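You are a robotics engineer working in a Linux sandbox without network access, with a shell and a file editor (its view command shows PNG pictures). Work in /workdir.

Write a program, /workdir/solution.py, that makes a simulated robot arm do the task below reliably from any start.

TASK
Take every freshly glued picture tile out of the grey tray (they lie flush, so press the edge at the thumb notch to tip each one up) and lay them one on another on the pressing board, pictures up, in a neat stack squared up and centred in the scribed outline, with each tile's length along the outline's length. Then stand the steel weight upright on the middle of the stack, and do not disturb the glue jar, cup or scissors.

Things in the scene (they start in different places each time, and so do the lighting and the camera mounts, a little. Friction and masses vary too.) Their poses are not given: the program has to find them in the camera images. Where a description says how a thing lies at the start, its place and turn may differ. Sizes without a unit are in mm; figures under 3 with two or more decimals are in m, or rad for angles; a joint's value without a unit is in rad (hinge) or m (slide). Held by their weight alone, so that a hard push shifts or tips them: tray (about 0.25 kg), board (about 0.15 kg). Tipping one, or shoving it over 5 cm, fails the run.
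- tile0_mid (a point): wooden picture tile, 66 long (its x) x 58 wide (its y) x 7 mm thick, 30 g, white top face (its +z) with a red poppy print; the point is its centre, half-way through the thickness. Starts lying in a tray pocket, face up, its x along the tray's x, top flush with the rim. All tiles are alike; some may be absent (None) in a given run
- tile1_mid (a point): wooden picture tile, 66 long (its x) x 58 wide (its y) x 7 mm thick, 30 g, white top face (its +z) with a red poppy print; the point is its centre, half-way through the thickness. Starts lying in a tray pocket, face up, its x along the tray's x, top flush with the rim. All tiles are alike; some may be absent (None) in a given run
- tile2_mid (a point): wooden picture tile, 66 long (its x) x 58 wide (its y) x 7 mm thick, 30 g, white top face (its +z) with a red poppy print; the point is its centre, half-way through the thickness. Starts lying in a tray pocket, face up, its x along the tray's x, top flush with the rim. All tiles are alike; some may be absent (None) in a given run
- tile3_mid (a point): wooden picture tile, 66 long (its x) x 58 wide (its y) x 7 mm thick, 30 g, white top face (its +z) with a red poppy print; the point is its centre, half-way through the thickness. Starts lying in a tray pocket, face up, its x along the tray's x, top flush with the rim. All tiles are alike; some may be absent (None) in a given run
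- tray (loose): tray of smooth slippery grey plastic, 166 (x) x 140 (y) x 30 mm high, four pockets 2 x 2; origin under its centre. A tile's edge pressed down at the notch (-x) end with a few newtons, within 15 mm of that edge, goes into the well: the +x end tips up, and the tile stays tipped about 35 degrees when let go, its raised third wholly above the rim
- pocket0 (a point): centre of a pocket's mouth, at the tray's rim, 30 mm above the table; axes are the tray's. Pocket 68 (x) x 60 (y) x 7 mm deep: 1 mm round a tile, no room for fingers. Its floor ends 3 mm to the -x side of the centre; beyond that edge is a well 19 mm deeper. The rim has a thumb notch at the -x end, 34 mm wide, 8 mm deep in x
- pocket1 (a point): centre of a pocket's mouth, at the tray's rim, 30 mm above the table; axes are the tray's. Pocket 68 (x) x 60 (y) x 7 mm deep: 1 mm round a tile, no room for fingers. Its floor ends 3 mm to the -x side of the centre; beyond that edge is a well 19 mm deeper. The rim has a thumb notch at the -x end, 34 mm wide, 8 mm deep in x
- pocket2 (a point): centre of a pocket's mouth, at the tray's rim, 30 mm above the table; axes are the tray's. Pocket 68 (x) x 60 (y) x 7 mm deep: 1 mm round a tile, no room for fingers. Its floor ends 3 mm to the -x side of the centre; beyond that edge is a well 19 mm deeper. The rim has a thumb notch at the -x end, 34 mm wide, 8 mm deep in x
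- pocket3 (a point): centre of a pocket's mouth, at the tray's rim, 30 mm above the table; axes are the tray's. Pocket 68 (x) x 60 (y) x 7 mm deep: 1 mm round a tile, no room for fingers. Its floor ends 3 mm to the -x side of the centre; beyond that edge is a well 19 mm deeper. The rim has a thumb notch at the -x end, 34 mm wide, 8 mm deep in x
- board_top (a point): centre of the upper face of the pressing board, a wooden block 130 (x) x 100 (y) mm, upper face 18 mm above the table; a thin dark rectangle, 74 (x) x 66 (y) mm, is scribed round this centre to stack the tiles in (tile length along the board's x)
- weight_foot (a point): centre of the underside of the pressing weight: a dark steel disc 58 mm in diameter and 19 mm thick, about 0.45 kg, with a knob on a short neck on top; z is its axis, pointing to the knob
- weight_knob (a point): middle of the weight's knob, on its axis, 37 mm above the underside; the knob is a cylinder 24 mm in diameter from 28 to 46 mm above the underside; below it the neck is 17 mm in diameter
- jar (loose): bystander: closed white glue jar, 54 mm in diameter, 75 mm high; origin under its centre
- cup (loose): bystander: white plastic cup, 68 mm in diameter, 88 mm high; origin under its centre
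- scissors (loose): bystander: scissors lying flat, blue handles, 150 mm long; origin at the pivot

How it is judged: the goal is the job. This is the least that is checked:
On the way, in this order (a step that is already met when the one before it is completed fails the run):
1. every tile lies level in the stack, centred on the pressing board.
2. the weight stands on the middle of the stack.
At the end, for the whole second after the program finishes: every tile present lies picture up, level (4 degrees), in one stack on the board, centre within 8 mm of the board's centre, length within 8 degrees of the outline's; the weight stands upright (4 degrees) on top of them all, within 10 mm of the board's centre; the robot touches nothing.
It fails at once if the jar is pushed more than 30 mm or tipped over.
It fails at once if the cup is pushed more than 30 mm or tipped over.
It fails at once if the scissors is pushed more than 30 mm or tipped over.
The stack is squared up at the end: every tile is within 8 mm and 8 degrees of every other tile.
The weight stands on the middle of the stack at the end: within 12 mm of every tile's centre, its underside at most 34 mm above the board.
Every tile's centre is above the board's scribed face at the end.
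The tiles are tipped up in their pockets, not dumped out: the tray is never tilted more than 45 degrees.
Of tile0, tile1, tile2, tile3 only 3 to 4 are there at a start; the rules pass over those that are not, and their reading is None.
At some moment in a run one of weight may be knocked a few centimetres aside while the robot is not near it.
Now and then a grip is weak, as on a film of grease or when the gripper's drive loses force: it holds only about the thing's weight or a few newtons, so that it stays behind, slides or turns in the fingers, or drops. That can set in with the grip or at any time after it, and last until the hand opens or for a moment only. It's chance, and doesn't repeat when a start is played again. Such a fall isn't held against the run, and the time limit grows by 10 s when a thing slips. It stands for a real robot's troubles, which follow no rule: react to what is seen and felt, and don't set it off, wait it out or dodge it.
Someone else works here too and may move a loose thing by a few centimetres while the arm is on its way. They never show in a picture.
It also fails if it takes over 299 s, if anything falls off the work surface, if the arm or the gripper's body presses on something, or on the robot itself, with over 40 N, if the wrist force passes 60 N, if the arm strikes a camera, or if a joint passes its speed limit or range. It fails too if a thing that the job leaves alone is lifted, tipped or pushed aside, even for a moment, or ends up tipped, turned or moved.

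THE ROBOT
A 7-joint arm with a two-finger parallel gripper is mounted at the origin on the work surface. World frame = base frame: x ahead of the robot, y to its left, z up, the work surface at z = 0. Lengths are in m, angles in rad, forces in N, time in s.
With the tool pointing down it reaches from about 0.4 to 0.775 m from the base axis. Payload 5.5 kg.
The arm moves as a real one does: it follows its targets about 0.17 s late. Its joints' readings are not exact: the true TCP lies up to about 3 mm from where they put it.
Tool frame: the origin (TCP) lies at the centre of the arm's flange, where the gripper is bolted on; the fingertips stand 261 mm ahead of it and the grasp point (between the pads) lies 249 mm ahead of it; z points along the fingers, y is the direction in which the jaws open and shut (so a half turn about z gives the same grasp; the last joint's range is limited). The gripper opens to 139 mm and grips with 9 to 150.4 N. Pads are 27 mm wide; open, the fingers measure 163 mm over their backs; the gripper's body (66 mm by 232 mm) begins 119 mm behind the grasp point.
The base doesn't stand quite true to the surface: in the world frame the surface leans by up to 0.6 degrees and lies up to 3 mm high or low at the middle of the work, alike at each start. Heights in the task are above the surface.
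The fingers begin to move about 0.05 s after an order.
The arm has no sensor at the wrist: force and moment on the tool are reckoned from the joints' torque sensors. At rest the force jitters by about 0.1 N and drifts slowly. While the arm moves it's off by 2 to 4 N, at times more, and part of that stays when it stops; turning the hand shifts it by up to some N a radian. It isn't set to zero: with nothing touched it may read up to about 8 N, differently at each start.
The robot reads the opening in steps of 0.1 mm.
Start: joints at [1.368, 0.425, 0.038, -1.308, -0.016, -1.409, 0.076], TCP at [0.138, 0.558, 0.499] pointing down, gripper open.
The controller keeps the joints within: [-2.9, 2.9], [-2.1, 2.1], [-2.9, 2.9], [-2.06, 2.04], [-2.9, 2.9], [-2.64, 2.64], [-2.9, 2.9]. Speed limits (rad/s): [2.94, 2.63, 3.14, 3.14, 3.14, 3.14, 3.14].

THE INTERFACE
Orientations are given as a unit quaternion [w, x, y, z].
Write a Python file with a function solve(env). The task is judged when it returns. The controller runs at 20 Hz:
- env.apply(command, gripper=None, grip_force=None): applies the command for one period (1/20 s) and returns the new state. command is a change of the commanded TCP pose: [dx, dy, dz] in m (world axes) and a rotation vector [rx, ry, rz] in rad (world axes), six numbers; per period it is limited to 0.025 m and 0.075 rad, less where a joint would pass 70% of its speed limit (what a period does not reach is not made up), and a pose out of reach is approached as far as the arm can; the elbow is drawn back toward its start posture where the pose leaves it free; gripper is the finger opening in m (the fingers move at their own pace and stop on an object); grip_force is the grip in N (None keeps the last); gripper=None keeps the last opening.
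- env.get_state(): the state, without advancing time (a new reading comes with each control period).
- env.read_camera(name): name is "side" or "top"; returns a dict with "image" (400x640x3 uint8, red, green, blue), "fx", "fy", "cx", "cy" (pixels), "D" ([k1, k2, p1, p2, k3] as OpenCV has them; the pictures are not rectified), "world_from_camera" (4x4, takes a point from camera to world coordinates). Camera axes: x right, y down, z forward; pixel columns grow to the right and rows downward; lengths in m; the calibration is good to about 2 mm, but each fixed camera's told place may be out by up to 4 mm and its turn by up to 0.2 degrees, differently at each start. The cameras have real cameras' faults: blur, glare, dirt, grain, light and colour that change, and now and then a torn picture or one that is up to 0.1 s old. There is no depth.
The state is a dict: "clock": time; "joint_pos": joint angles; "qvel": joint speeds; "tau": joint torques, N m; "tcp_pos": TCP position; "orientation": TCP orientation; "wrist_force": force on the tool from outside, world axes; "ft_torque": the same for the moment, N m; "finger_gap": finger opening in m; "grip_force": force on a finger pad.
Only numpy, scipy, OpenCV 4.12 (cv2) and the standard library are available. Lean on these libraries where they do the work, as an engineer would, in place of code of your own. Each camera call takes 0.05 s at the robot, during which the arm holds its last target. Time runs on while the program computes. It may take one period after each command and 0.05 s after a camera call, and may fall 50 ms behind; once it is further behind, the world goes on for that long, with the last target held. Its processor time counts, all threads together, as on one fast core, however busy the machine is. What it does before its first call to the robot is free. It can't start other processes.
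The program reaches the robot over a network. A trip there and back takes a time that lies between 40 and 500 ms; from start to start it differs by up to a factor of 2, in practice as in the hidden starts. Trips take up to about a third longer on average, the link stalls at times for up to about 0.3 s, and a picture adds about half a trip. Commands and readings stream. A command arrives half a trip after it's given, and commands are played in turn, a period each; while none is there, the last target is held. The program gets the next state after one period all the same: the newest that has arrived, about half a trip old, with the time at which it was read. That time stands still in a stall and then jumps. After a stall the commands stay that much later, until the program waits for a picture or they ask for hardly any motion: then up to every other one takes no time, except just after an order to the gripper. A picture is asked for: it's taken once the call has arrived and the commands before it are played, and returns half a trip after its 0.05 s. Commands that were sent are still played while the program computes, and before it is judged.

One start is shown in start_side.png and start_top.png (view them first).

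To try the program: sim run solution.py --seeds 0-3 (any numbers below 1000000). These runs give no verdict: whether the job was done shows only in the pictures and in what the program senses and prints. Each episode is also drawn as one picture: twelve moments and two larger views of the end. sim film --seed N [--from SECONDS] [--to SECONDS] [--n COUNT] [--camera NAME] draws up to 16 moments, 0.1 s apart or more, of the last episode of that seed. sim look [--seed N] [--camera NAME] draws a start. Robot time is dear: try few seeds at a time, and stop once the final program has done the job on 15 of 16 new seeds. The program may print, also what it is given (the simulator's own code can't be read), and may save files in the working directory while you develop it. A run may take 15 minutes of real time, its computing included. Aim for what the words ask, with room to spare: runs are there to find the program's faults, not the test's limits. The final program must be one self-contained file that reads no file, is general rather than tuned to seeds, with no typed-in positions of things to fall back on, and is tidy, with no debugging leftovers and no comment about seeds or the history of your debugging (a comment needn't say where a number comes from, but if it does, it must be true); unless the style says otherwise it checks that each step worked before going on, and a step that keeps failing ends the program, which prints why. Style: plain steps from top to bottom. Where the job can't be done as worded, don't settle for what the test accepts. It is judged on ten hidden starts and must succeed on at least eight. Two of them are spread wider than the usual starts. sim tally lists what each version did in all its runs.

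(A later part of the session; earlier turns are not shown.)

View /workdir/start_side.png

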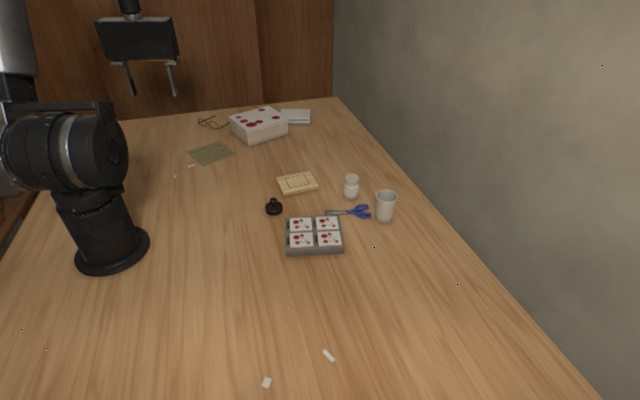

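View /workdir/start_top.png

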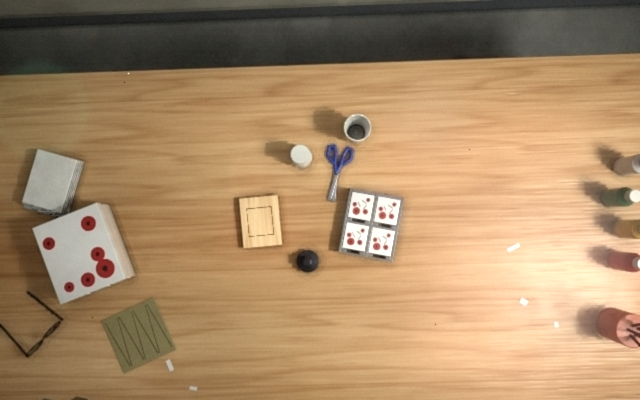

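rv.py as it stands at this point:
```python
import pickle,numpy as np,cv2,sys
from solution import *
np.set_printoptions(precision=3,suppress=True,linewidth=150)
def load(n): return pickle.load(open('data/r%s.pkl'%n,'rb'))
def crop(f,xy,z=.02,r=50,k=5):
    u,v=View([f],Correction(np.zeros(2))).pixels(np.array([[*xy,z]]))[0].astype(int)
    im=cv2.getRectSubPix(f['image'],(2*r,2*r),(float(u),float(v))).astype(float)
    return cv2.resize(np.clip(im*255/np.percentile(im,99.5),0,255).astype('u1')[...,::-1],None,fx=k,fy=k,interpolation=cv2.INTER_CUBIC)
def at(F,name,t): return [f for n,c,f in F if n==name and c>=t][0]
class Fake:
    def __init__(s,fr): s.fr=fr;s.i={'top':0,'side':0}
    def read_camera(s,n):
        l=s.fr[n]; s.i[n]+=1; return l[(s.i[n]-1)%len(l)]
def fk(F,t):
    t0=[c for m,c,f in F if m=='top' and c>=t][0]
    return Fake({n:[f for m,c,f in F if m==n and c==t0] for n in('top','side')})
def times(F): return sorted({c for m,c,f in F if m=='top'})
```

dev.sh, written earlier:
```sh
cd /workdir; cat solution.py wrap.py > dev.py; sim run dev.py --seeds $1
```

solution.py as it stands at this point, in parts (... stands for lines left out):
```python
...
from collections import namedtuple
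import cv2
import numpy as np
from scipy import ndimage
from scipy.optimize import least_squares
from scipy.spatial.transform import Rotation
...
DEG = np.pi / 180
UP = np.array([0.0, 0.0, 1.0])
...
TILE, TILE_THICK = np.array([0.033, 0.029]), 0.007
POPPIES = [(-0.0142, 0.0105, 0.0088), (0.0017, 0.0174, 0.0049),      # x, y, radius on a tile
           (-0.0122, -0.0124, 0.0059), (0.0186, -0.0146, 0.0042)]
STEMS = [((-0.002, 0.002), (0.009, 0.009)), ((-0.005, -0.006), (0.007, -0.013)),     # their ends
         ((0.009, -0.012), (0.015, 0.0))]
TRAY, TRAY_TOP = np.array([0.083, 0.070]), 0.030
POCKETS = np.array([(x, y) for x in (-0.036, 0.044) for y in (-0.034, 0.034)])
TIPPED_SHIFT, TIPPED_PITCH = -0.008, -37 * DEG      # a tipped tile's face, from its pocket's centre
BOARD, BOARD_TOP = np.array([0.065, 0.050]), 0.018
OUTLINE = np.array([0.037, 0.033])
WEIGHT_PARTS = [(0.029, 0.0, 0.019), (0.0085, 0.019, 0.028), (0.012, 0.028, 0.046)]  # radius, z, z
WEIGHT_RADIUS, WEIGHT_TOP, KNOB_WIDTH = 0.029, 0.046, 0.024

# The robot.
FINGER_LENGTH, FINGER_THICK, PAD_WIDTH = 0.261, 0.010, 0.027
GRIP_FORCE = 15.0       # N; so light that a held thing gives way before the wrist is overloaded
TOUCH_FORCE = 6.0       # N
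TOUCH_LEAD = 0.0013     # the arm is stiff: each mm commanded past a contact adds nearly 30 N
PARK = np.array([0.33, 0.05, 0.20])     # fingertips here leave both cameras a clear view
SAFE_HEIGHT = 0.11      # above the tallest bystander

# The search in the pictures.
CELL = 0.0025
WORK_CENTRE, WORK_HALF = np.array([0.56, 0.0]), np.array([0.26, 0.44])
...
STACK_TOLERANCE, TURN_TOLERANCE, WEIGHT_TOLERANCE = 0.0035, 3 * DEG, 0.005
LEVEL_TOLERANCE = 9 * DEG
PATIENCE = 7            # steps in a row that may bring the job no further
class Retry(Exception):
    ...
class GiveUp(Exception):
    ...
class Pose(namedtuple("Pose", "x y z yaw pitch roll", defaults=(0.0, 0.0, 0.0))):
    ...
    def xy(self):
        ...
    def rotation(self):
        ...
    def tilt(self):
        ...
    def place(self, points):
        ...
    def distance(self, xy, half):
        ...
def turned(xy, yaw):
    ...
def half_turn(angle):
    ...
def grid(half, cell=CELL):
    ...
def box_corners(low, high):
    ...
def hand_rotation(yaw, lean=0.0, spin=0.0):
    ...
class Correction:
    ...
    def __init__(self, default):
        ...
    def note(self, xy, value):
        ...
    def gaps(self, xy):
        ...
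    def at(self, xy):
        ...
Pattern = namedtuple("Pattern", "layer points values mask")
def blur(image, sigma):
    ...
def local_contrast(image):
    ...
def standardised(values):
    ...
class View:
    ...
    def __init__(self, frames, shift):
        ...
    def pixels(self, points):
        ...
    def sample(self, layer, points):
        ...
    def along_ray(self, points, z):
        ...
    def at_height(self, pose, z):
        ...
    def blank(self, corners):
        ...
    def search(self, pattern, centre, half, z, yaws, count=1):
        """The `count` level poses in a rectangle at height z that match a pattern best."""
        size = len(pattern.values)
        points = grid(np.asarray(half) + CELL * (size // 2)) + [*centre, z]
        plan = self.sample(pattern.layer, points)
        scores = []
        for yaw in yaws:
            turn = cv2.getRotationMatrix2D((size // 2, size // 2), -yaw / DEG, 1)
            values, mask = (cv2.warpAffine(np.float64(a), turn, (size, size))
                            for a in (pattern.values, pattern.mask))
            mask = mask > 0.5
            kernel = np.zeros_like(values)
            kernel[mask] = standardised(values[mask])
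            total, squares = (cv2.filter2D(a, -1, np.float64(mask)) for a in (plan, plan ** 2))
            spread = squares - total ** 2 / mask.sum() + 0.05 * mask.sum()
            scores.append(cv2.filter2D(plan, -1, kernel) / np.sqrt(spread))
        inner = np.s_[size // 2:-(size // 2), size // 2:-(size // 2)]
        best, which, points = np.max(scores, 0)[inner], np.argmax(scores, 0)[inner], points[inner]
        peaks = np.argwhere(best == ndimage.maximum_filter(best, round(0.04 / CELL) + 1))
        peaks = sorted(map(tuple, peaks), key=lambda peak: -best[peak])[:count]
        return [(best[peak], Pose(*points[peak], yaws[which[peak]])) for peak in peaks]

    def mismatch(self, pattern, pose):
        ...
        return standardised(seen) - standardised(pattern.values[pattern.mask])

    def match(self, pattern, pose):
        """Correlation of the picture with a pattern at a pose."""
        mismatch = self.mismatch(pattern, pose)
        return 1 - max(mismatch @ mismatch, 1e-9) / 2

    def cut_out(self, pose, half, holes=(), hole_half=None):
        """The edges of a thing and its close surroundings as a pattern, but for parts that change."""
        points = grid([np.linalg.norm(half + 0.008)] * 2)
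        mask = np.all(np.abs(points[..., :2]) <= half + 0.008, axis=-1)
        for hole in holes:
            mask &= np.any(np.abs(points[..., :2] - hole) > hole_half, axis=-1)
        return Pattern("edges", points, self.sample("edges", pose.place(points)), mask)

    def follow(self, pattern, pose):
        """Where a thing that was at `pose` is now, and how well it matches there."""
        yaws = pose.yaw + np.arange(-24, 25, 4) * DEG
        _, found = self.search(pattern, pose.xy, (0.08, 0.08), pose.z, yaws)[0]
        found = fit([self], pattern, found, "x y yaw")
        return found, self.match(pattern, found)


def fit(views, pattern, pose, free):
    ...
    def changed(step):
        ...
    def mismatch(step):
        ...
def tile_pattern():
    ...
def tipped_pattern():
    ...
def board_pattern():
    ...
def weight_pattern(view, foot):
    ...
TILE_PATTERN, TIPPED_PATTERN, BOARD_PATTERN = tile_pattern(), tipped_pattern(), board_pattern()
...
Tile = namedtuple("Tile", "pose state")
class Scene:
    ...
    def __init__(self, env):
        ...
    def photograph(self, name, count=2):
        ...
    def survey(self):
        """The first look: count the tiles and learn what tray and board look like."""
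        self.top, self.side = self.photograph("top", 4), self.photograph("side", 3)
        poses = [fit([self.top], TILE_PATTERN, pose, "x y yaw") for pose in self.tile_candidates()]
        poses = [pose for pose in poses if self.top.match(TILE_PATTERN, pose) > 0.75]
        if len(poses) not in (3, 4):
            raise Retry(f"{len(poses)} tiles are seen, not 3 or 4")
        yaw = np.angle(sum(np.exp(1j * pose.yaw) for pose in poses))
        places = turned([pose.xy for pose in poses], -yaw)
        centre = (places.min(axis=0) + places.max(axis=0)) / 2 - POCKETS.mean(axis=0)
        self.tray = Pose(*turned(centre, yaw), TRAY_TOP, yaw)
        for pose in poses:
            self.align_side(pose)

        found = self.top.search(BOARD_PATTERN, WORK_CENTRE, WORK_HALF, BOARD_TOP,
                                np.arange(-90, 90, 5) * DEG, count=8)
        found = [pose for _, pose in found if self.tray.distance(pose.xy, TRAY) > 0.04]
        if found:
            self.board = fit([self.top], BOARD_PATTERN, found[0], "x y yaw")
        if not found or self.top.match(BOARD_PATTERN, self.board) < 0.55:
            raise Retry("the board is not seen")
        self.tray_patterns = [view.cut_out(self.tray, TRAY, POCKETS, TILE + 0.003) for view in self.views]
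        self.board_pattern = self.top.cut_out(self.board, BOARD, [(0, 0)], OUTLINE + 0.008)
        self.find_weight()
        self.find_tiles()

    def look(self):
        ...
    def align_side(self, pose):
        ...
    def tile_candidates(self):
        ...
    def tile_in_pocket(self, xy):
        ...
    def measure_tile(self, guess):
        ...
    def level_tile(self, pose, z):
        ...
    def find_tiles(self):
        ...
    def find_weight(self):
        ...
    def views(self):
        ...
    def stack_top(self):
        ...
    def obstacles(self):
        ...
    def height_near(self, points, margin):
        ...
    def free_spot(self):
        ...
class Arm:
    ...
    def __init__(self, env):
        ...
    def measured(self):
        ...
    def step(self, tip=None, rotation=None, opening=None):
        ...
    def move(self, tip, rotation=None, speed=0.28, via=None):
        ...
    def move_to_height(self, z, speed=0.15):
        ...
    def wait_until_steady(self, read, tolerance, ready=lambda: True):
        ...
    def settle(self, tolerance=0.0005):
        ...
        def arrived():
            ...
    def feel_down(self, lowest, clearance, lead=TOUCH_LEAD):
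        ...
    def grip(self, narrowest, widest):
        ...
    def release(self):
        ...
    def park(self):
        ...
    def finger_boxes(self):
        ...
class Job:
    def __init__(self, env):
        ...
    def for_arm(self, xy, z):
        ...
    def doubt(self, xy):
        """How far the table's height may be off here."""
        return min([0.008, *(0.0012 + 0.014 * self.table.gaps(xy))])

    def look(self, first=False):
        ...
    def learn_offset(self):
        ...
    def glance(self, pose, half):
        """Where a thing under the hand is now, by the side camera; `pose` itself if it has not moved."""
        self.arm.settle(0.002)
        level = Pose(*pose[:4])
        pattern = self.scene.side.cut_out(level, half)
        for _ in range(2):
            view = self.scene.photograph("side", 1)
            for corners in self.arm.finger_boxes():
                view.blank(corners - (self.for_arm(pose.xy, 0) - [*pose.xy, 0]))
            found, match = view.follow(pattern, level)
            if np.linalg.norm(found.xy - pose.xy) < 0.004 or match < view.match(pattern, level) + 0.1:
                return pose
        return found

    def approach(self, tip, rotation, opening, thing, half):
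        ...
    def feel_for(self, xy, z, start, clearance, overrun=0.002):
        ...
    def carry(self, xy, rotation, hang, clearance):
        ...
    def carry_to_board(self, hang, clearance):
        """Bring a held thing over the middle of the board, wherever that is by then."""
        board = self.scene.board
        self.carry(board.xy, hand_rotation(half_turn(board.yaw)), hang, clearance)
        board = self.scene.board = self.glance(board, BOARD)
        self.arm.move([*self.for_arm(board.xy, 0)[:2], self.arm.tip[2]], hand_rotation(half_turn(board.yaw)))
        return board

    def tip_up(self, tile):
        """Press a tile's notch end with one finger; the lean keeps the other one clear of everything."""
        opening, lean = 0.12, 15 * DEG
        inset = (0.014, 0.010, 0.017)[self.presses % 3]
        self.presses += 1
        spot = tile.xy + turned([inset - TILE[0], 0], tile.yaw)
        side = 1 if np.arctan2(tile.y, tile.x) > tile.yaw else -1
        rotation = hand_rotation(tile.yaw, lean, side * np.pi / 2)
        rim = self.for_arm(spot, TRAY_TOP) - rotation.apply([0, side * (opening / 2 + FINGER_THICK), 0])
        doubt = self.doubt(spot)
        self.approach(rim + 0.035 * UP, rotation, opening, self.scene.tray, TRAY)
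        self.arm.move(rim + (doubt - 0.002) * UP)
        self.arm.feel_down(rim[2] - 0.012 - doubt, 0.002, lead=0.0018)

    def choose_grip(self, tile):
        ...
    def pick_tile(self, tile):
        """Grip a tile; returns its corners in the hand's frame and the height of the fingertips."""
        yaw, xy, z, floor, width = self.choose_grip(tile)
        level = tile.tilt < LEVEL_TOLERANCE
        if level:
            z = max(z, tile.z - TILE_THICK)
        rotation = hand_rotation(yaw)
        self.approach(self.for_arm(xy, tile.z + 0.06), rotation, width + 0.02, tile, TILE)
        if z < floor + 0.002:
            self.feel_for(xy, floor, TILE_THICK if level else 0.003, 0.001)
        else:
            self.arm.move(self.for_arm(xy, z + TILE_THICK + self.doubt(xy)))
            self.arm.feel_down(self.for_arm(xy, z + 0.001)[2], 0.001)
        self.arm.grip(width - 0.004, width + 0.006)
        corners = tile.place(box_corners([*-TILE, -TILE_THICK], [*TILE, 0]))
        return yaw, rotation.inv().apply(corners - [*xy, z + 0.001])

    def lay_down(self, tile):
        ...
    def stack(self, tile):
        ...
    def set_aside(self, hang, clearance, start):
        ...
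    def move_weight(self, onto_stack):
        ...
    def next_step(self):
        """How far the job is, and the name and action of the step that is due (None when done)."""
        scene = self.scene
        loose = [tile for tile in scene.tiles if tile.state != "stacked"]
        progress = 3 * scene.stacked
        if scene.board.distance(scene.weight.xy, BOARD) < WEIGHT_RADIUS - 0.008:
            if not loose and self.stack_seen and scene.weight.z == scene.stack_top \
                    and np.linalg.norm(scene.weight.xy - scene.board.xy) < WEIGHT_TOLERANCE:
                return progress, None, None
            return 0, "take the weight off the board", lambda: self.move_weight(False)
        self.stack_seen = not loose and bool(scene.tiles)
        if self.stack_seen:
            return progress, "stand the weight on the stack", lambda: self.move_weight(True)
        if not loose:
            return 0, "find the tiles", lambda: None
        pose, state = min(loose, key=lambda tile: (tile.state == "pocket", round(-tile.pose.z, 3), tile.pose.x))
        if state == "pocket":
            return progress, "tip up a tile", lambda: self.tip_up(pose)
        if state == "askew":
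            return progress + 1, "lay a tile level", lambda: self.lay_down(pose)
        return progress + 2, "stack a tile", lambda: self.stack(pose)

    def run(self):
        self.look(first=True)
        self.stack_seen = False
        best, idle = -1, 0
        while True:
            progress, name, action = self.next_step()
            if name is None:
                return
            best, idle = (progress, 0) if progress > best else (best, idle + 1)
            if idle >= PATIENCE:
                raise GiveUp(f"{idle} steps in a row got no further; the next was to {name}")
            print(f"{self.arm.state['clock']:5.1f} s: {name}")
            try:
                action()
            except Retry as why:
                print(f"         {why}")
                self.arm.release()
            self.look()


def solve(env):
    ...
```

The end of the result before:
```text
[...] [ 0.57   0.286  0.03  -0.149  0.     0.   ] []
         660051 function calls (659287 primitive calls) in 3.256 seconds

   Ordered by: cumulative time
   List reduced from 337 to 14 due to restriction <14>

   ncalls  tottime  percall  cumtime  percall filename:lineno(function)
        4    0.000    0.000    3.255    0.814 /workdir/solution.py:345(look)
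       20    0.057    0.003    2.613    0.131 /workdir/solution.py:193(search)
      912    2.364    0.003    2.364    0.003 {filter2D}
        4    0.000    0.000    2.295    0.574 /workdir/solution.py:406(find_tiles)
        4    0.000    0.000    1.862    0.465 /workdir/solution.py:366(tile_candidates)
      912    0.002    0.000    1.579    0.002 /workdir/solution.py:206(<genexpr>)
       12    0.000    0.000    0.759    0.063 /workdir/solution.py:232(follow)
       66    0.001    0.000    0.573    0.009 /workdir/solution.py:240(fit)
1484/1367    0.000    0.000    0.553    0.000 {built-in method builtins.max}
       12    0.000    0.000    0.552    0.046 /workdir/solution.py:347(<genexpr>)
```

```bash
cd /workdir; cat > ed.py <<'E'
s=open('/workdir/solution.py').read()
def R(a,b):
    global s
    assert s.count(a)==1,(s.count(a),a)
    s=s.replace(a,b)
def between(a,b,new):
    global s
    i=s.index(a);j=s.index(b,i);s=s[:i]+new+s[j:]
def save(): open('/workdir/solution.py','w').write(s)
E
python3 - <<'E'
from ed import *
between('    def cut_out','    def follow','''    def cut_out(self, layer, pose, half, holes=(), hole_half=None):
        """A thing and its close surroundings as a pattern, less the parts that will change."""
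        points = grid([np.linalg.norm(half + 0.01)] * 2)
        mask = np.all(np.abs(points[..., :2]) <= half + 0.01, axis=-1)
        for hole in holes:
            mask &= np.any(np.abs(points[..., :2] - hole) > hole_half, axis=-1)
        return Pattern(layer, points, self.sample(layer, pose.place(points)), mask)

''')
R("[view.cut_out(self.tray, TRAY, POCKETS, TILE + 0.003) for view in self.views]",'[view.cut_out("shade", self.tray, TRAY, POCKETS, TILE + 0.003)\n                              for view in self.views]')
R("cut_out(self.board,",'cut_out("edges", self.board,')
R("cut_out(level,",'cut_out("edges", level,')
R('''        plan = self.sample(pattern.layer, points)
''','''        plan = self.sample(pattern.layer, points)
        plan = np.float32(plan - plan.mean())
''')
R("np.float64(a), turn","np.float32(a), turn")
R("np.float64(mask)","np.float32(mask)")
R("spread = squares - total ** 2 / mask.sum() + 0.05 * mask.sum()","spread = np.maximum(squares - total ** 2 / mask.sum(), 0) + 0.05 * mask.sum()")
save()
E
python3 - <<'E'
from rv import *
import time
F,L=load(55881)
sc=Scene(fk(F,0));sc.survey()
for t in times(F)[1:6]:
    sc.env=fk(F,t);t0=time.process_time();sc.look();print(time.process_time()-t0,[(np.array(v.follow(p,sc.tray)[0])[[0,1,3]],round(v.follow(p,sc.tray)[1],2)) for v,p in zip(sc.views,sc.tray_patterns)],[(t.state) for t in sc.tiles])
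E
sh dev.sh 0
```

```text
0.8388529889999998 [(array([ 0.5  ,  0.293, -0.173]), np.float64(0.99)), (array([ 0.499,  0.294, -0.182]), np.float64(0.98))] ['askew', 'pocket', 'pocket', 'pocket']
0.9229547929999997 [(array([ 0.5  ,  0.293, -0.173]), np.float64(0.98)), (array([ 0.5  ,  0.295, -0.185]), np.float64(0.96))] ['askew', 'askew', 'pocket', 'pocket']
0.8648359570000004 [(array([ 0.5  ,  0.293, -0.169]), np.float64(0.96)), (array([ 0.5  ,  0.295, -0.17 ]), np.float64(0.94))] ['askew', 'askew', 'askew', 'pocket']
0.9012218319999992 [(array([ 0.5  ,  0.292, -0.18 ]), np.float64(0.96)), (array([ 0.501,  0.296, -0.181]), np.float64(0.92))] ['askew', 'askew', 'askew', 'askew']
0.9323608130000007 [(array([ 0.5  ,  0.292, -0.18 ]), np.float64(0.96)), (array([ 0.501,  0.296, -0.181]), np.float64(0.92))] ['askew', 'askew', 'askew', 'askew']
seed 0: ran (160.4 s, 12.74 s of it while the program computed)
  peaks (forces smoothed over 0.04 s; joint_speed as a share of its limit): {'wrist_N': 31.64, 'joint_speed': 0.37}; upsets: ['weight knocked at 48.5 s']
  printed:
       # p p p p [] n0/4 T(499 294 -10 1.00 1.00) B(570.8 -144.6 10.7 1.00) W(459 143 0) off [0.0, 0.0]
      1.9 s: tip up a tile
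          feel 54.1->36.6 (low 28.1) 5.8s
       # a(452 268 29 y-10 p-37 r0) p p p [] n0/4 T(500 293 -10 0.99 0.98) B(570.8 -144.7 10.7 1.00) W(459 143 0) off [0.0, 0.0]
     17.0 s: lay a tile level
          feel 41.0->25.1 (low 20.0) 8.4s
       # p p p f(419 -10 7 y9 p0 r0) [] n0/4 T(499 295 -11 0.95 0.98) B(570.8 -144.6 10.6 1.00) W(459 143 0) off [0.1, -0.4]
     37.3 s: stack a tile
          feel 7.2->-1.9 (low -12.0) 4.6s
          feel 27.6->20.8 (low 5.5) 4.3s
       # p p p s(571 -144 25 y11 p0 r0) [([0.2, 0.2], -0.0)] n1/4 T(499 295 -11 0.96 0.98) B(570.8 -144.7 10.7 0.99) W(474 94 0) off [0.1, -0.5]
     56.8 s: tip up a tile
          feel 43.7->36.5 (low 29.3) 2.5s
       # a(465 336 29 y-10 p-37 r0) p p s(571 -144 25 y11 p0 r0) [([0.1, 0.2], 0.0)] n1/4 T(499 294 -10 0.96 0.94) B(570.8 -144.7 10.7 1.00) W(474 94 0) off [0.1, -0.5]
     66.8 s: lay a tile level
          feel 30.5->None (low 21.2) 4.4s
             the fingers closed to 74 mm
       # a(465 338 29 y-11 p-37 r0) p p s(571 -144 25 y11 p0 r0) [([0.1, 0.2], -0.0)] n1/4 T(499 296 -11 0.97 0.94) B(570.8 -144.7 10.7 0.99) W(474 94 0) off [0.1, -0.5]
     80.0 s: lay a tile level
          feel 30.6->None (low 21.2) 4.4s
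             the fingers closed to 74 mm
       # a(466 341 29 y-11 p-37 r0) p p s(571 -144 25 y11 p0 r0) [([0.2, 0.2], 0.0)] n1/4 T(500 298 -11 0.96 0.94) B(570.8 -144.7 10.7 1.00) W(474 94 0) off [0.1, -0.5]
     93.3 s: lay a tile level
          feel 30.6->None (low 21.2) 4.4s
             the fingers closed to 74 mm
       # a(467 343 29 y-12 p-37 r0) p p s(571 -144 25 y11 p0 r0) [([0.1, 0.2], 0.0)] n1/4 T(500 300 -12 0.96 0.93) B(570.8 -144.7 10.7 0.99) W(474 94 0) off [0.1, -0.5]
    106.7 s: lay a tile level
          feel 30.7->None (low 21.1) 4.5s
             the fingers closed to 74 mm
       # a(468 345 29 y-12 p-37 r0) p p s(571 -144 25 y11 p0 r0) [([0.2, 0.1], 0.0)] n1/4 T(501 302 -12 0.95 0.93) B(570.8 -144.5 10.6 0.99) W(474 94 0) off [0.1, -0.5]
    120.1 s: lay a tile level
          feel 30.7->23.2 (low 21.1) 3.8s
             the fingers closed to 72 mm
       # a(469 348 29 y-13 p-37 r0) p p s(571 -144 25 y11 p0 r0) [([0.2, 0.2], 0.0)] n1/4 T(501 304 -13 0.95 0.92) B(570.8 -144.7 10.7 1.00) W(474 94 0) off [0.1, -0.5]
    132.6 s: lay a tile level
          feel 27.6->None (low 20.1) 3.6s
             the fingers closed to 74 mm
       # a(469 350 29 y-13 p-37 r0) p p s(571 -144 25 y11 p0 r0) [([0.2, 0.2], 0.0)] n1/4 T(502 306 -13 0.95 0.92) B(570.8 -144.7 10.7 1.00) W(474 94 0) off [0.1, -0.5]
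    145.1 s: lay a tile level
          feel 27.6->23.1 (low 20.1) 2.9s
             the fingers closed to 73 mm
       # a(470 353 29 y-14 p-37 r0) p p s(571 -144 25 y11 p0 r0) [([0.2, 0.2], 0.0)] n1/4 T(502 308 -14 0.95 0.92) B(570.8 -144.7 10.7 1.00) W(474 94 0) off [0.1, -0.5]
    Stopped: 7 steps in a row got no further; the next was to lay a tile level.
    /workdir/data/r55881.pkl
seed 0 drawn, picture: /workdir/pics/film_10_0.png
1 run
```

```bash
cd /workdir; python3 - <<'E'
from ed import *
R("0.0012 + 0.014 * self","0.0012 + 0.018 * self")
R("TOUCH_LEAD = 0.0013","TOUCH_LEAD = 0.0015")
R("lead=0.0018","lead=0.002")
between("        if z < floor + 0.002:","        self.arm.grip(width","""        doubt = self.doubt(xy)
        start = z + (TILE_THICK if level else 0.004)
        if z == 0 and doubt > 0.002:
            self.feel_for(xy, 0, start, 0.001)
        else:
            z = max(z, floor + doubt - 0.001)
            self.arm.move_to_height(self.for_arm(xy, start + doubt)[2])
            self.arm.feel_down(self.for_arm(xy, z + 0.0005)[2], 0.001)
""")
R('''    def tip_up(self, tile):''','''    def feel_tray(self):
        """Touch the cross between the pockets to learn the height of the rim."""
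        tray = self.scene.tray
        self.approach(self.for_arm(tray.xy, 0.08), hand_rotation(tray.yaw), 0.002, tray, TRAY)
        if self.feel_for(tray.xy, TRAY_TOP, 0.0, 0.002) is None:
            raise Retry("the tray is not felt")

    def tip_up(self, tile):''')
R('''        if state == "pocket":
            return progress, "tip up a tile"''','''        if state == "pocket" and self.doubt(scene.tray.xy) > 0.003:
            return progress - 1, "feel the tray's height", self.feel_tray
        if state == "pocket":
            return progress, "tip up a tile"''')
R("best, idle = -1, 0","best, idle = -np.inf, 0")
R("return min([0.008,","return min([0.009,")
save()
E
sh dev.sh 0-1
```

```text
seed 0: stopped at 299.01 s: out of time (299.01 s, 20.82 s of it while the program computed)
  peaks (forces smoothed over 0.04 s; joint_speed as a share of its limit): {'wrist_N': 30.22, 'joint_speed': 0.37}; upsets: ['weight knocked at 41.9 s']
  printed:
    Traceback (most recent call last):
      File "/workdir/dev.py", line 891, in solve
        try: _solve(e)
             ~~~~~~^^^
      File "/workdir/dev.py", line 854, in solve
        job.run()
        ~~~~~~~^^
      File "/workdir/dev.py", line 848, in run
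        self.look()
        ~~~~~~~~~^^
      File "/workdir/dev.py", line 864, in g
        r=f(self,*a,**k); after(self,r,*a); return r
      File "/workdir/dev.py", line 623, in look
        self.scene.survey() if first else self.scene.look()
                                          ~~~~~~~~~~~~~~~^^
      File "/workdir/dev.py", line 348, in look
        self.top, self.side = self.photograph("top"), self.photograph("side")
                              ~~~~~~~~~~~~~~~^^^^^^^
      File "/workdir/dev.py", line 317, in photograph
        frames.append(self.env.read_camera(name))
                      ~~~~~~~~~~~~~~~~~~~~^^^^^^
      File "/workdir/dev.py", line 887, in read_camera
        r=s.e.read_camera(n); s.frames.append((n,s.log[-1]['clock'] if s.log else 0,r)); return r
    Over: ended
    
    During handling of the above exception, another exception occurred:
    
    Traceback (most recent call last):
      File "/workdir/dev.py", line 894, in solve
        pickle.dump((e.frames,e.log),open(n,'wb'))
        ~~~~~~~~~~~^^^^^^^^^^^^^^^^^^^^^^^^^^^^^^^
    OSError: [Errno 27] File too large
       # p p p p [] n0/4 T(499 294 -10 1.00 1.00) B(570.8 -144.6 10.7 1.00) W(459 143 0) off [0.0, 0.0]
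      1.9 s: feel the tray's height
          feel 39.0->25.2 (low 19.0) 5.9s
       # p p p p [] n0/4 T(499 294 -10 1.00 1.00) B(570.8 -144.7 10.6 1.00) W(459 143 0) off [0.0, 0.0]
     16.1 s: tip up a tile
          feel 43.7->36.4 (low 29.0) 3.2s
       # a(453 269 29 y-10 p-37 r0) p p p [] n0/4 T(500 294 -10 0.98 0.98) B(570.8 -144.7 10.7 1.00) W(459 143 0) off [0.0, 0.0]
     26.8 s: lay a tile level
          feel 31.2->None (low 26.7) 3.2s
       # p p p f(419 -10 7 y11 p0 r0) [] n0/4 T(499 296 -10 0.96 0.98) B(570.8 -144.7 10.7 1.00) W(474 95 0) off [0.1, -0.6]
     42.1 s: stack a tile
          feel 9.1->-1.8 (low -13.6) 4.4s
          feel 28.5->16.8 (low 4.8) 4.5s
       # p p p s(573 -152 25 y11 p0 r0) [([-0.3, 0.4], 0.2)] n1/4 T(499 296 -10 0.96 0.98) B(573.1 -152.7 10.7 0.98) W(474 94 0) off [-1.3, 7.1]
     61.6 s: tip up a tile
          feel 43.9->36.4 (low 29.1) 2.4s
       # a(465 336 29 y-10 p-37 r0) p p s(573 -152 25 y11 p0 r0) [([-0.2, 0.2], 0.3)] n1/4 T(499 295 -10 0.96 0.94) B(573.0 -152.5 10.6 0.98) W(474 94 0) off [-1.3, 7.1]
     71.7 s: lay a tile level
          feel 31.3->None (low 26.8) 2.6s
       # p p f(419 -40 7 y12 p0 r0) s(573 -152 25 y11 p0 r0) [([-0.3, 0.4], 0.2)] n1/4 T(499 296 -10 0.96 0.93) B(573.1 -152.7 10.7 0.99) W(474 94 0) off [-1.3, 7.0]
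     87.5 s: stack a tile
          feel 6.9->None (low -0.6) 3.2s
          feel 32.1->25.0 (low 15.4) 3.5s
       # p p f(571 -145 32 y11 p0 r0) [([-0.3, 7.1], -0.1)] n1/4 T(499 296 -10 0.96 0.93) B(572.9 -152.2 10.6 0.87) W(474 94 0) off [0.1, -0.5]
    104.5 s: stack a tile
          feel 32.3->None (low 24.8) 3.2s
          feel 33.2->25.1 (low 16.8) 3.5s
       # p p s(573 -152 32 y11 p0 r0) [([0.0, 0.4], 0.1)] n2/4 T(499 296 -10 0.96 0.93) B(573.0 -152.6 10.7 0.98) W(474 94 0) off [0.1, -0.5]
    120.5 s: tip up a tile
          feel 43.4->36.2 (low 29.5) 2.3s
       # a(530 257 29 y-10 p-37 r0) p s(573 -152 32 y11 p0 r0) [([0.0, 0.3], 0.1)] n2/4 T(499 296 -10 0.96 0.92) B(573.0 -152.5 10.7 0.98) W(474 94 0) off [0.1, -0.5]
    130.3 s: lay a tile level
          feel 31.7->None (low 27.2) 2.8s
       # p f(419 -40 7 y11 p0 r0) s(573 -152 32 y11 p0 r0) [([0.0, 0.4], 0.1)] n2/4 T(498 296 -10 0.96 0.92) B(573.0 -152.5 10.7 0.98) W(474 94 0) off [0.1, -0.5]
    145.7 s: stack a tile
          feel 6.9->None (low -0.6) 3.2s
          feel 40.2->32.1 (low 23.8) 3.8s
       # p s(573 -153 39 y11 p0 r0) [([-0.3, 0.2], 0.1)] n3/4 T(498 296 -10 0.96 0.92) B(573.0 -152.7 10.7 0.96) W(474 94 0) off [0.1, -0.5]
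    163.2 s: tip up a tile
          feel 43.4->35.8 (low 29.5) 3.2s
       # a(542 323 29 y-11 p-37 r0) s(573 -153 39 y11 p0 r0) [([-0.3, 0.1], 0.1)] n3/4 T(499 296 -11 0.95 0.87) B(573.0 -152.7 10.7 0.96) W(474 94 0) off [0.1, -0.5]
    173.9 s: lay a tile level
          feel 31.7->None (low 27.2) 2.2s
       # f(419 -41 7 y10 p0 r0) s(573 -153 39 y11 p0 r0) [([-0.3, 0.2], 0.1)] n3/4 T(498 296 -11 0.95 0.87) B(573.1 -152.7 10.7 0.96) W(474 94 0) off [0.1, -0.5]
    189.3 s: stack a tile
          feel 6.9->None (low -0.6) 3.2s
          feel 47.3->39.2 (low 30.9) 3.8s
       # s(573 -153 46 y11 p0 r0) [([-0.5, 0.0], 0.1)] n4/4 T(498 296 -11 0.95 0.87) B(573.0 -152.7 10.7 0.96) W(474 94 0) off [0.1, -0.5]
    207.2 s: stand the weight on the stack
          feel 25.0->None (low 21.6) 1.8s
          feel 74.4->69.6 (low 58.0) 2.6s
       #  [] n4/4 T(498 296 -11 0.95 0.87) B(573.0 -152.8 10.7 0.95) W(572 -151 46) off [0.1, -0.5]
    223.2 s: take the weight off the board
          feel 70.8->None (low 69.6) 1.4s
          feel 27.1->21.7 (low 15.7) 2.5s
       # s(573 -154 46 y11 p0 r0) [([-0.5, -0.8], 0.3)] n4/4 T(498 296 -11 0.95 0.87) B(573.0 -152.7 10.7 0.96) W(400 133 0) off [0.1, -0.5]
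    238.7 s: stand the weight on the stack
          feel 22.9->None (low 21.7) 1.2s
          feel 74.8->69.8 (low 58.4) 2.4s
       #  [] n4/4 T(498 296 -11 0.95 0.87) B(573.0 -152.7 10.7 0.95) W(572 -151 46) off [0.1, -0.5]
    254.3 s: take the weight off the board
          feel 71.0->None (low 69.7) 1.1s
          feel 24.9->21.9 (low 18.5) 1.7s
       # s(573 -154 46 y11 p0 r0) [([-0.6, -1.2], 0.1)] n4/4 T(498 296 -11 0.95 0.87) B(573.0 -152.7 10.7 0.95) W(401 133 0) off [0.1, -0.5]
    268.2 s: stand the weight on the stack
          feel 23.2->None (low 21.9) 1.2s
          feel 74.9->70.1 (low 58.5) 3.0s
       #  [] n4/4 T(498 296 -11 0.95 0.87) B(573.0 -152.8 10.7 0.95) W(572 -151 46) off [0.1, -0.5]
    284.1 s: take the weight off the board
          feel 71.3->None (low 70.0) 1.1s
          feel 25.1->22.3 (low 18.7) 2.0s
    /workdir/data/r55881.pkl
seed 1: stopped at 255.28 s: the program stopped with an error, or used up its computing time (255.28 s, 19.51 s of it while the program computed)
  peaks (forces smoothed over 0.04 s; joint_speed as a share of its limit): {'wrist_N': 29.95, 'joint_speed': 0.38}; upsets: ['weight knocked at 36.1 s']
  printed:
    Traceback (most recent call last):
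      File "/workdir/dev.py", line 894, in solve
        pickle.dump((e.frames,e.log),open(n,'wb'))
        ~~~~~~~~~~~^^^^^^^^^^^^^^^^^^^^^^^^^^^^^^^
    OSError: [Errno 27] File too large
       # p p p [] n0/3 T(585 -128 9 1.00 1.00) B(592.1 285.7 -4.2 1.00) W(568 92 0) off [0.0, 0.0]
      1.9 s: feel the tray's height
          feel 39.0->28.4 (low 19.0) 3.8s
       # p p p [] n0/3 T(585 -128 9 1.00 1.00) B(592.1 285.7 -4.3 0.99) W(569 93 0) off [0.0, 0.0]
     13.4 s: tip up a tile
          feel 46.8->36.4 (low 32.1) 3.1s
       # p a(537 -101 29 y9 p-37 r0) p [] n0/3 T(585 -128 9 0.99 0.97) B(592.2 285.8 -4.3 0.98) W(569 92 0) off [0.0, 0.0]
     23.7 s: lay a tile level
          feel 34.4->None (low 29.9) 2.2s
       # p p f(421 76 7 y-4 p0 r0) [] n0/3 T(583 -122 8 0.98 0.97) B(592.1 286.0 -4.3 0.99) W(541 57 0) off [-0.5, -6.4]
     36.6 s: stack a tile
          feel 11.3->-2.5 (low -9.5) 4.6s
          feel 29.9->13.4 (low 3.7) 5.4s
       # p p s(592 277 25 y-4 p0 r0) [([0.4, -1.1], 0.3)] n1/3 T(583 -122 8 0.99 0.98) B(591.8 278.1 -4.0 0.98) W(542 58 0) off [0.2, 2.5]
     57.2 s: tip up a tile
          feel 46.7->35.4 (low 32.0) 3.1s
       # a(544 -160 29 y8 p-37 r0) p s(592 277 25 y-4 p0 r0) [([0.4, -1.0], 0.3)] n1/3 T(583 -121 8 0.97 0.96) B(591.8 277.9 -4.0 0.98) W(541 58 0) off [0.2, 2.5]
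     67.4 s: lay a tile level
          feel 34.3->None (low 29.8) 2.4s
       # p f(411 130 7 y-3 p0 r0) s(592 277 25 y-4 p0 r0) [([0.4, -1.1], 0.3)] n1/3 T(581 -117 7 0.98 0.95) B(591.8 278.0 -4.1 0.98) W(541 58 0) off [0.2, 2.4]
     81.3 s: stack a tile
          feel 6.6->-2.9 (low -6.8) 3.5s
          feel 28.8->20.5 (low 12.1) 3.2s
       # p s(592 278 32 y-4 p0 r0) [([-0.2, 0.4], 0.3)] n2/3 T(581 -117 7 0.98 0.95) B(591.8 278.0 -4.1 0.98) W(542 59 0) off [0.1, 1.9]
     98.6 s: tip up a tile
          feel 46.4->34.5 (low 32.2) 3.2s
       # a(614 -80 29 y6 p-37 r0) s(592 278 32 y-4 p0 r0) [([-0.2, 0.6], 0.3)] n2/3 T(582 -117 6 0.96 0.93) B(591.8 277.8 -4.1 0.97) W(541 58 0) off [0.1, 1.9]
    109.0 s: lay a tile level
          feel 34.5->None (low 30.0) 2.0s
       # f(410 130 7 y-2 p0 r0) s(592 278 32 y-4 p0 r0) [([-0.3, 0.5], 0.4)] n2/3 T(580 -115 8 0.98 0.93) B(591.8 278.0 -4.1 0.98) W(541 58 0) off [0.1, 1.9]
    122.7 s: stack a tile
          feel 5.3->None (low -2.2) 2.7s
          feel 35.7->28.4 (low 19.3) 4.0s
       # f(592 284 39 y-4 p0 r0) [([0.1, 6.8], -0.2)] n2/3 T(580 -115 8 0.98 0.93) B(591.8 277.7 -4.0 0.87) W(542 59 0) off [-0.3, -4.6]
    140.0 s: stack a tile
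          feel 35.7->None (low 28.2) 3.0s
          feel 36.6->28.6 (low 20.2) 3.0s
       # s(592 278 39 y-4 p0 r0) [([0.0, -0.4], 0.1)] n3/3 T(580 -115 8 0.98 0.92) B(591.8 278.1 -4.1 0.97) W(541 58 0) off [-0.3, -4.5]
    155.0 s: stand the weight on the stack
          feel 24.7->None (low 21.3) 1.8s
          feel 63.8->58.6 (low 47.4) 2.4s
       #  [] n3/3 T(580 -115 8 0.98 0.93) B(591.8 278.0 -4.1 0.97) W(592 279 39) off [-0.3, -4.5]
    169.9 s: take the weight off the board
          feel 59.9->None (low 58.6) 1.6s
          feel 24.9->21.8 (low 18.1) 1.8s
       # s(592 278 39 y-4 p0 r0) [([-0.1, -0.3], 0.1)] n3/3 T(580 -115 8 0.98 0.92) B(591.9 278.2 -4.0 0.97) W(429 71 0) off [-0.3, -4.5]
    183.7 s: stand the weight on the stack
          feel 23.0->None (low 21.8) 1.2s
          feel 63.9->59.0 (low 47.4) 2.3s
       #  [] n3/3 T(580 -115 8 0.98 0.93) B(591.8 278.0 -4.1 0.97) W(593 279 39) off [-0.3, -4.5]
    198.1 s: take the weight off the board
          feel 60.3->None (low 59.0) 1.4s
          feel 25.0->22.3 (low 18.6) 1.8s
       # s(592 278 39 y-4 p0 r0) [([-0.1, -0.3], 0.1)] n3/3 T(580 -115 8 0.98 0.93) B(591.9 278.2 -4.0 0.96) W(429 71 0) off [-0.3, -4.5]
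    212.1 s: stand the weight on the stack
          feel 23.4->None (low 22.2) 1.2s
          feel 64.2->59.4 (low 47.8) 2.4s
       #  [] n3/3 T(580 -115 8 0.98 0.93) B(591.7 278.0 -4.1 0.97) W(593 279 39) off [-0.3, -4.5]
    226.5 s: take the weight off the board
          feel 60.6->None (low 59.4) 1.4s
          feel 25.4->22.7 (low 19.0) 1.7s
       # s(592 278 39 y-4 p0 r0) [([-0.0, -0.2], 0.1)] n3/3 T(580 -115 8 0.98 0.93) B(591.8 278.1 -4.0 0.96) W(429 71 0) off [-0.3, -4.5]
    240.1 s: stand the weight on the stack
          feel 23.8->None (low 22.6) 1.2s
          feel 64.6->59.8 (low 48.2) 2.3s
       #  [] n3/3 T(580 -115 8 0.98 0.93) B(591.8 278.0 -4.1 0.97) W(593 279 39) off [-0.3, -4.5]
    Stopped: 7 steps in a row got no further; the next was to take the weight off the board.
    /workdir/data/r54379.pkl
seed 0 drawn, picture: /workdir/pics/film_12_0.png
seed 1 drawn, picture: /workdir/pics/film_12_1.png
2 run
```

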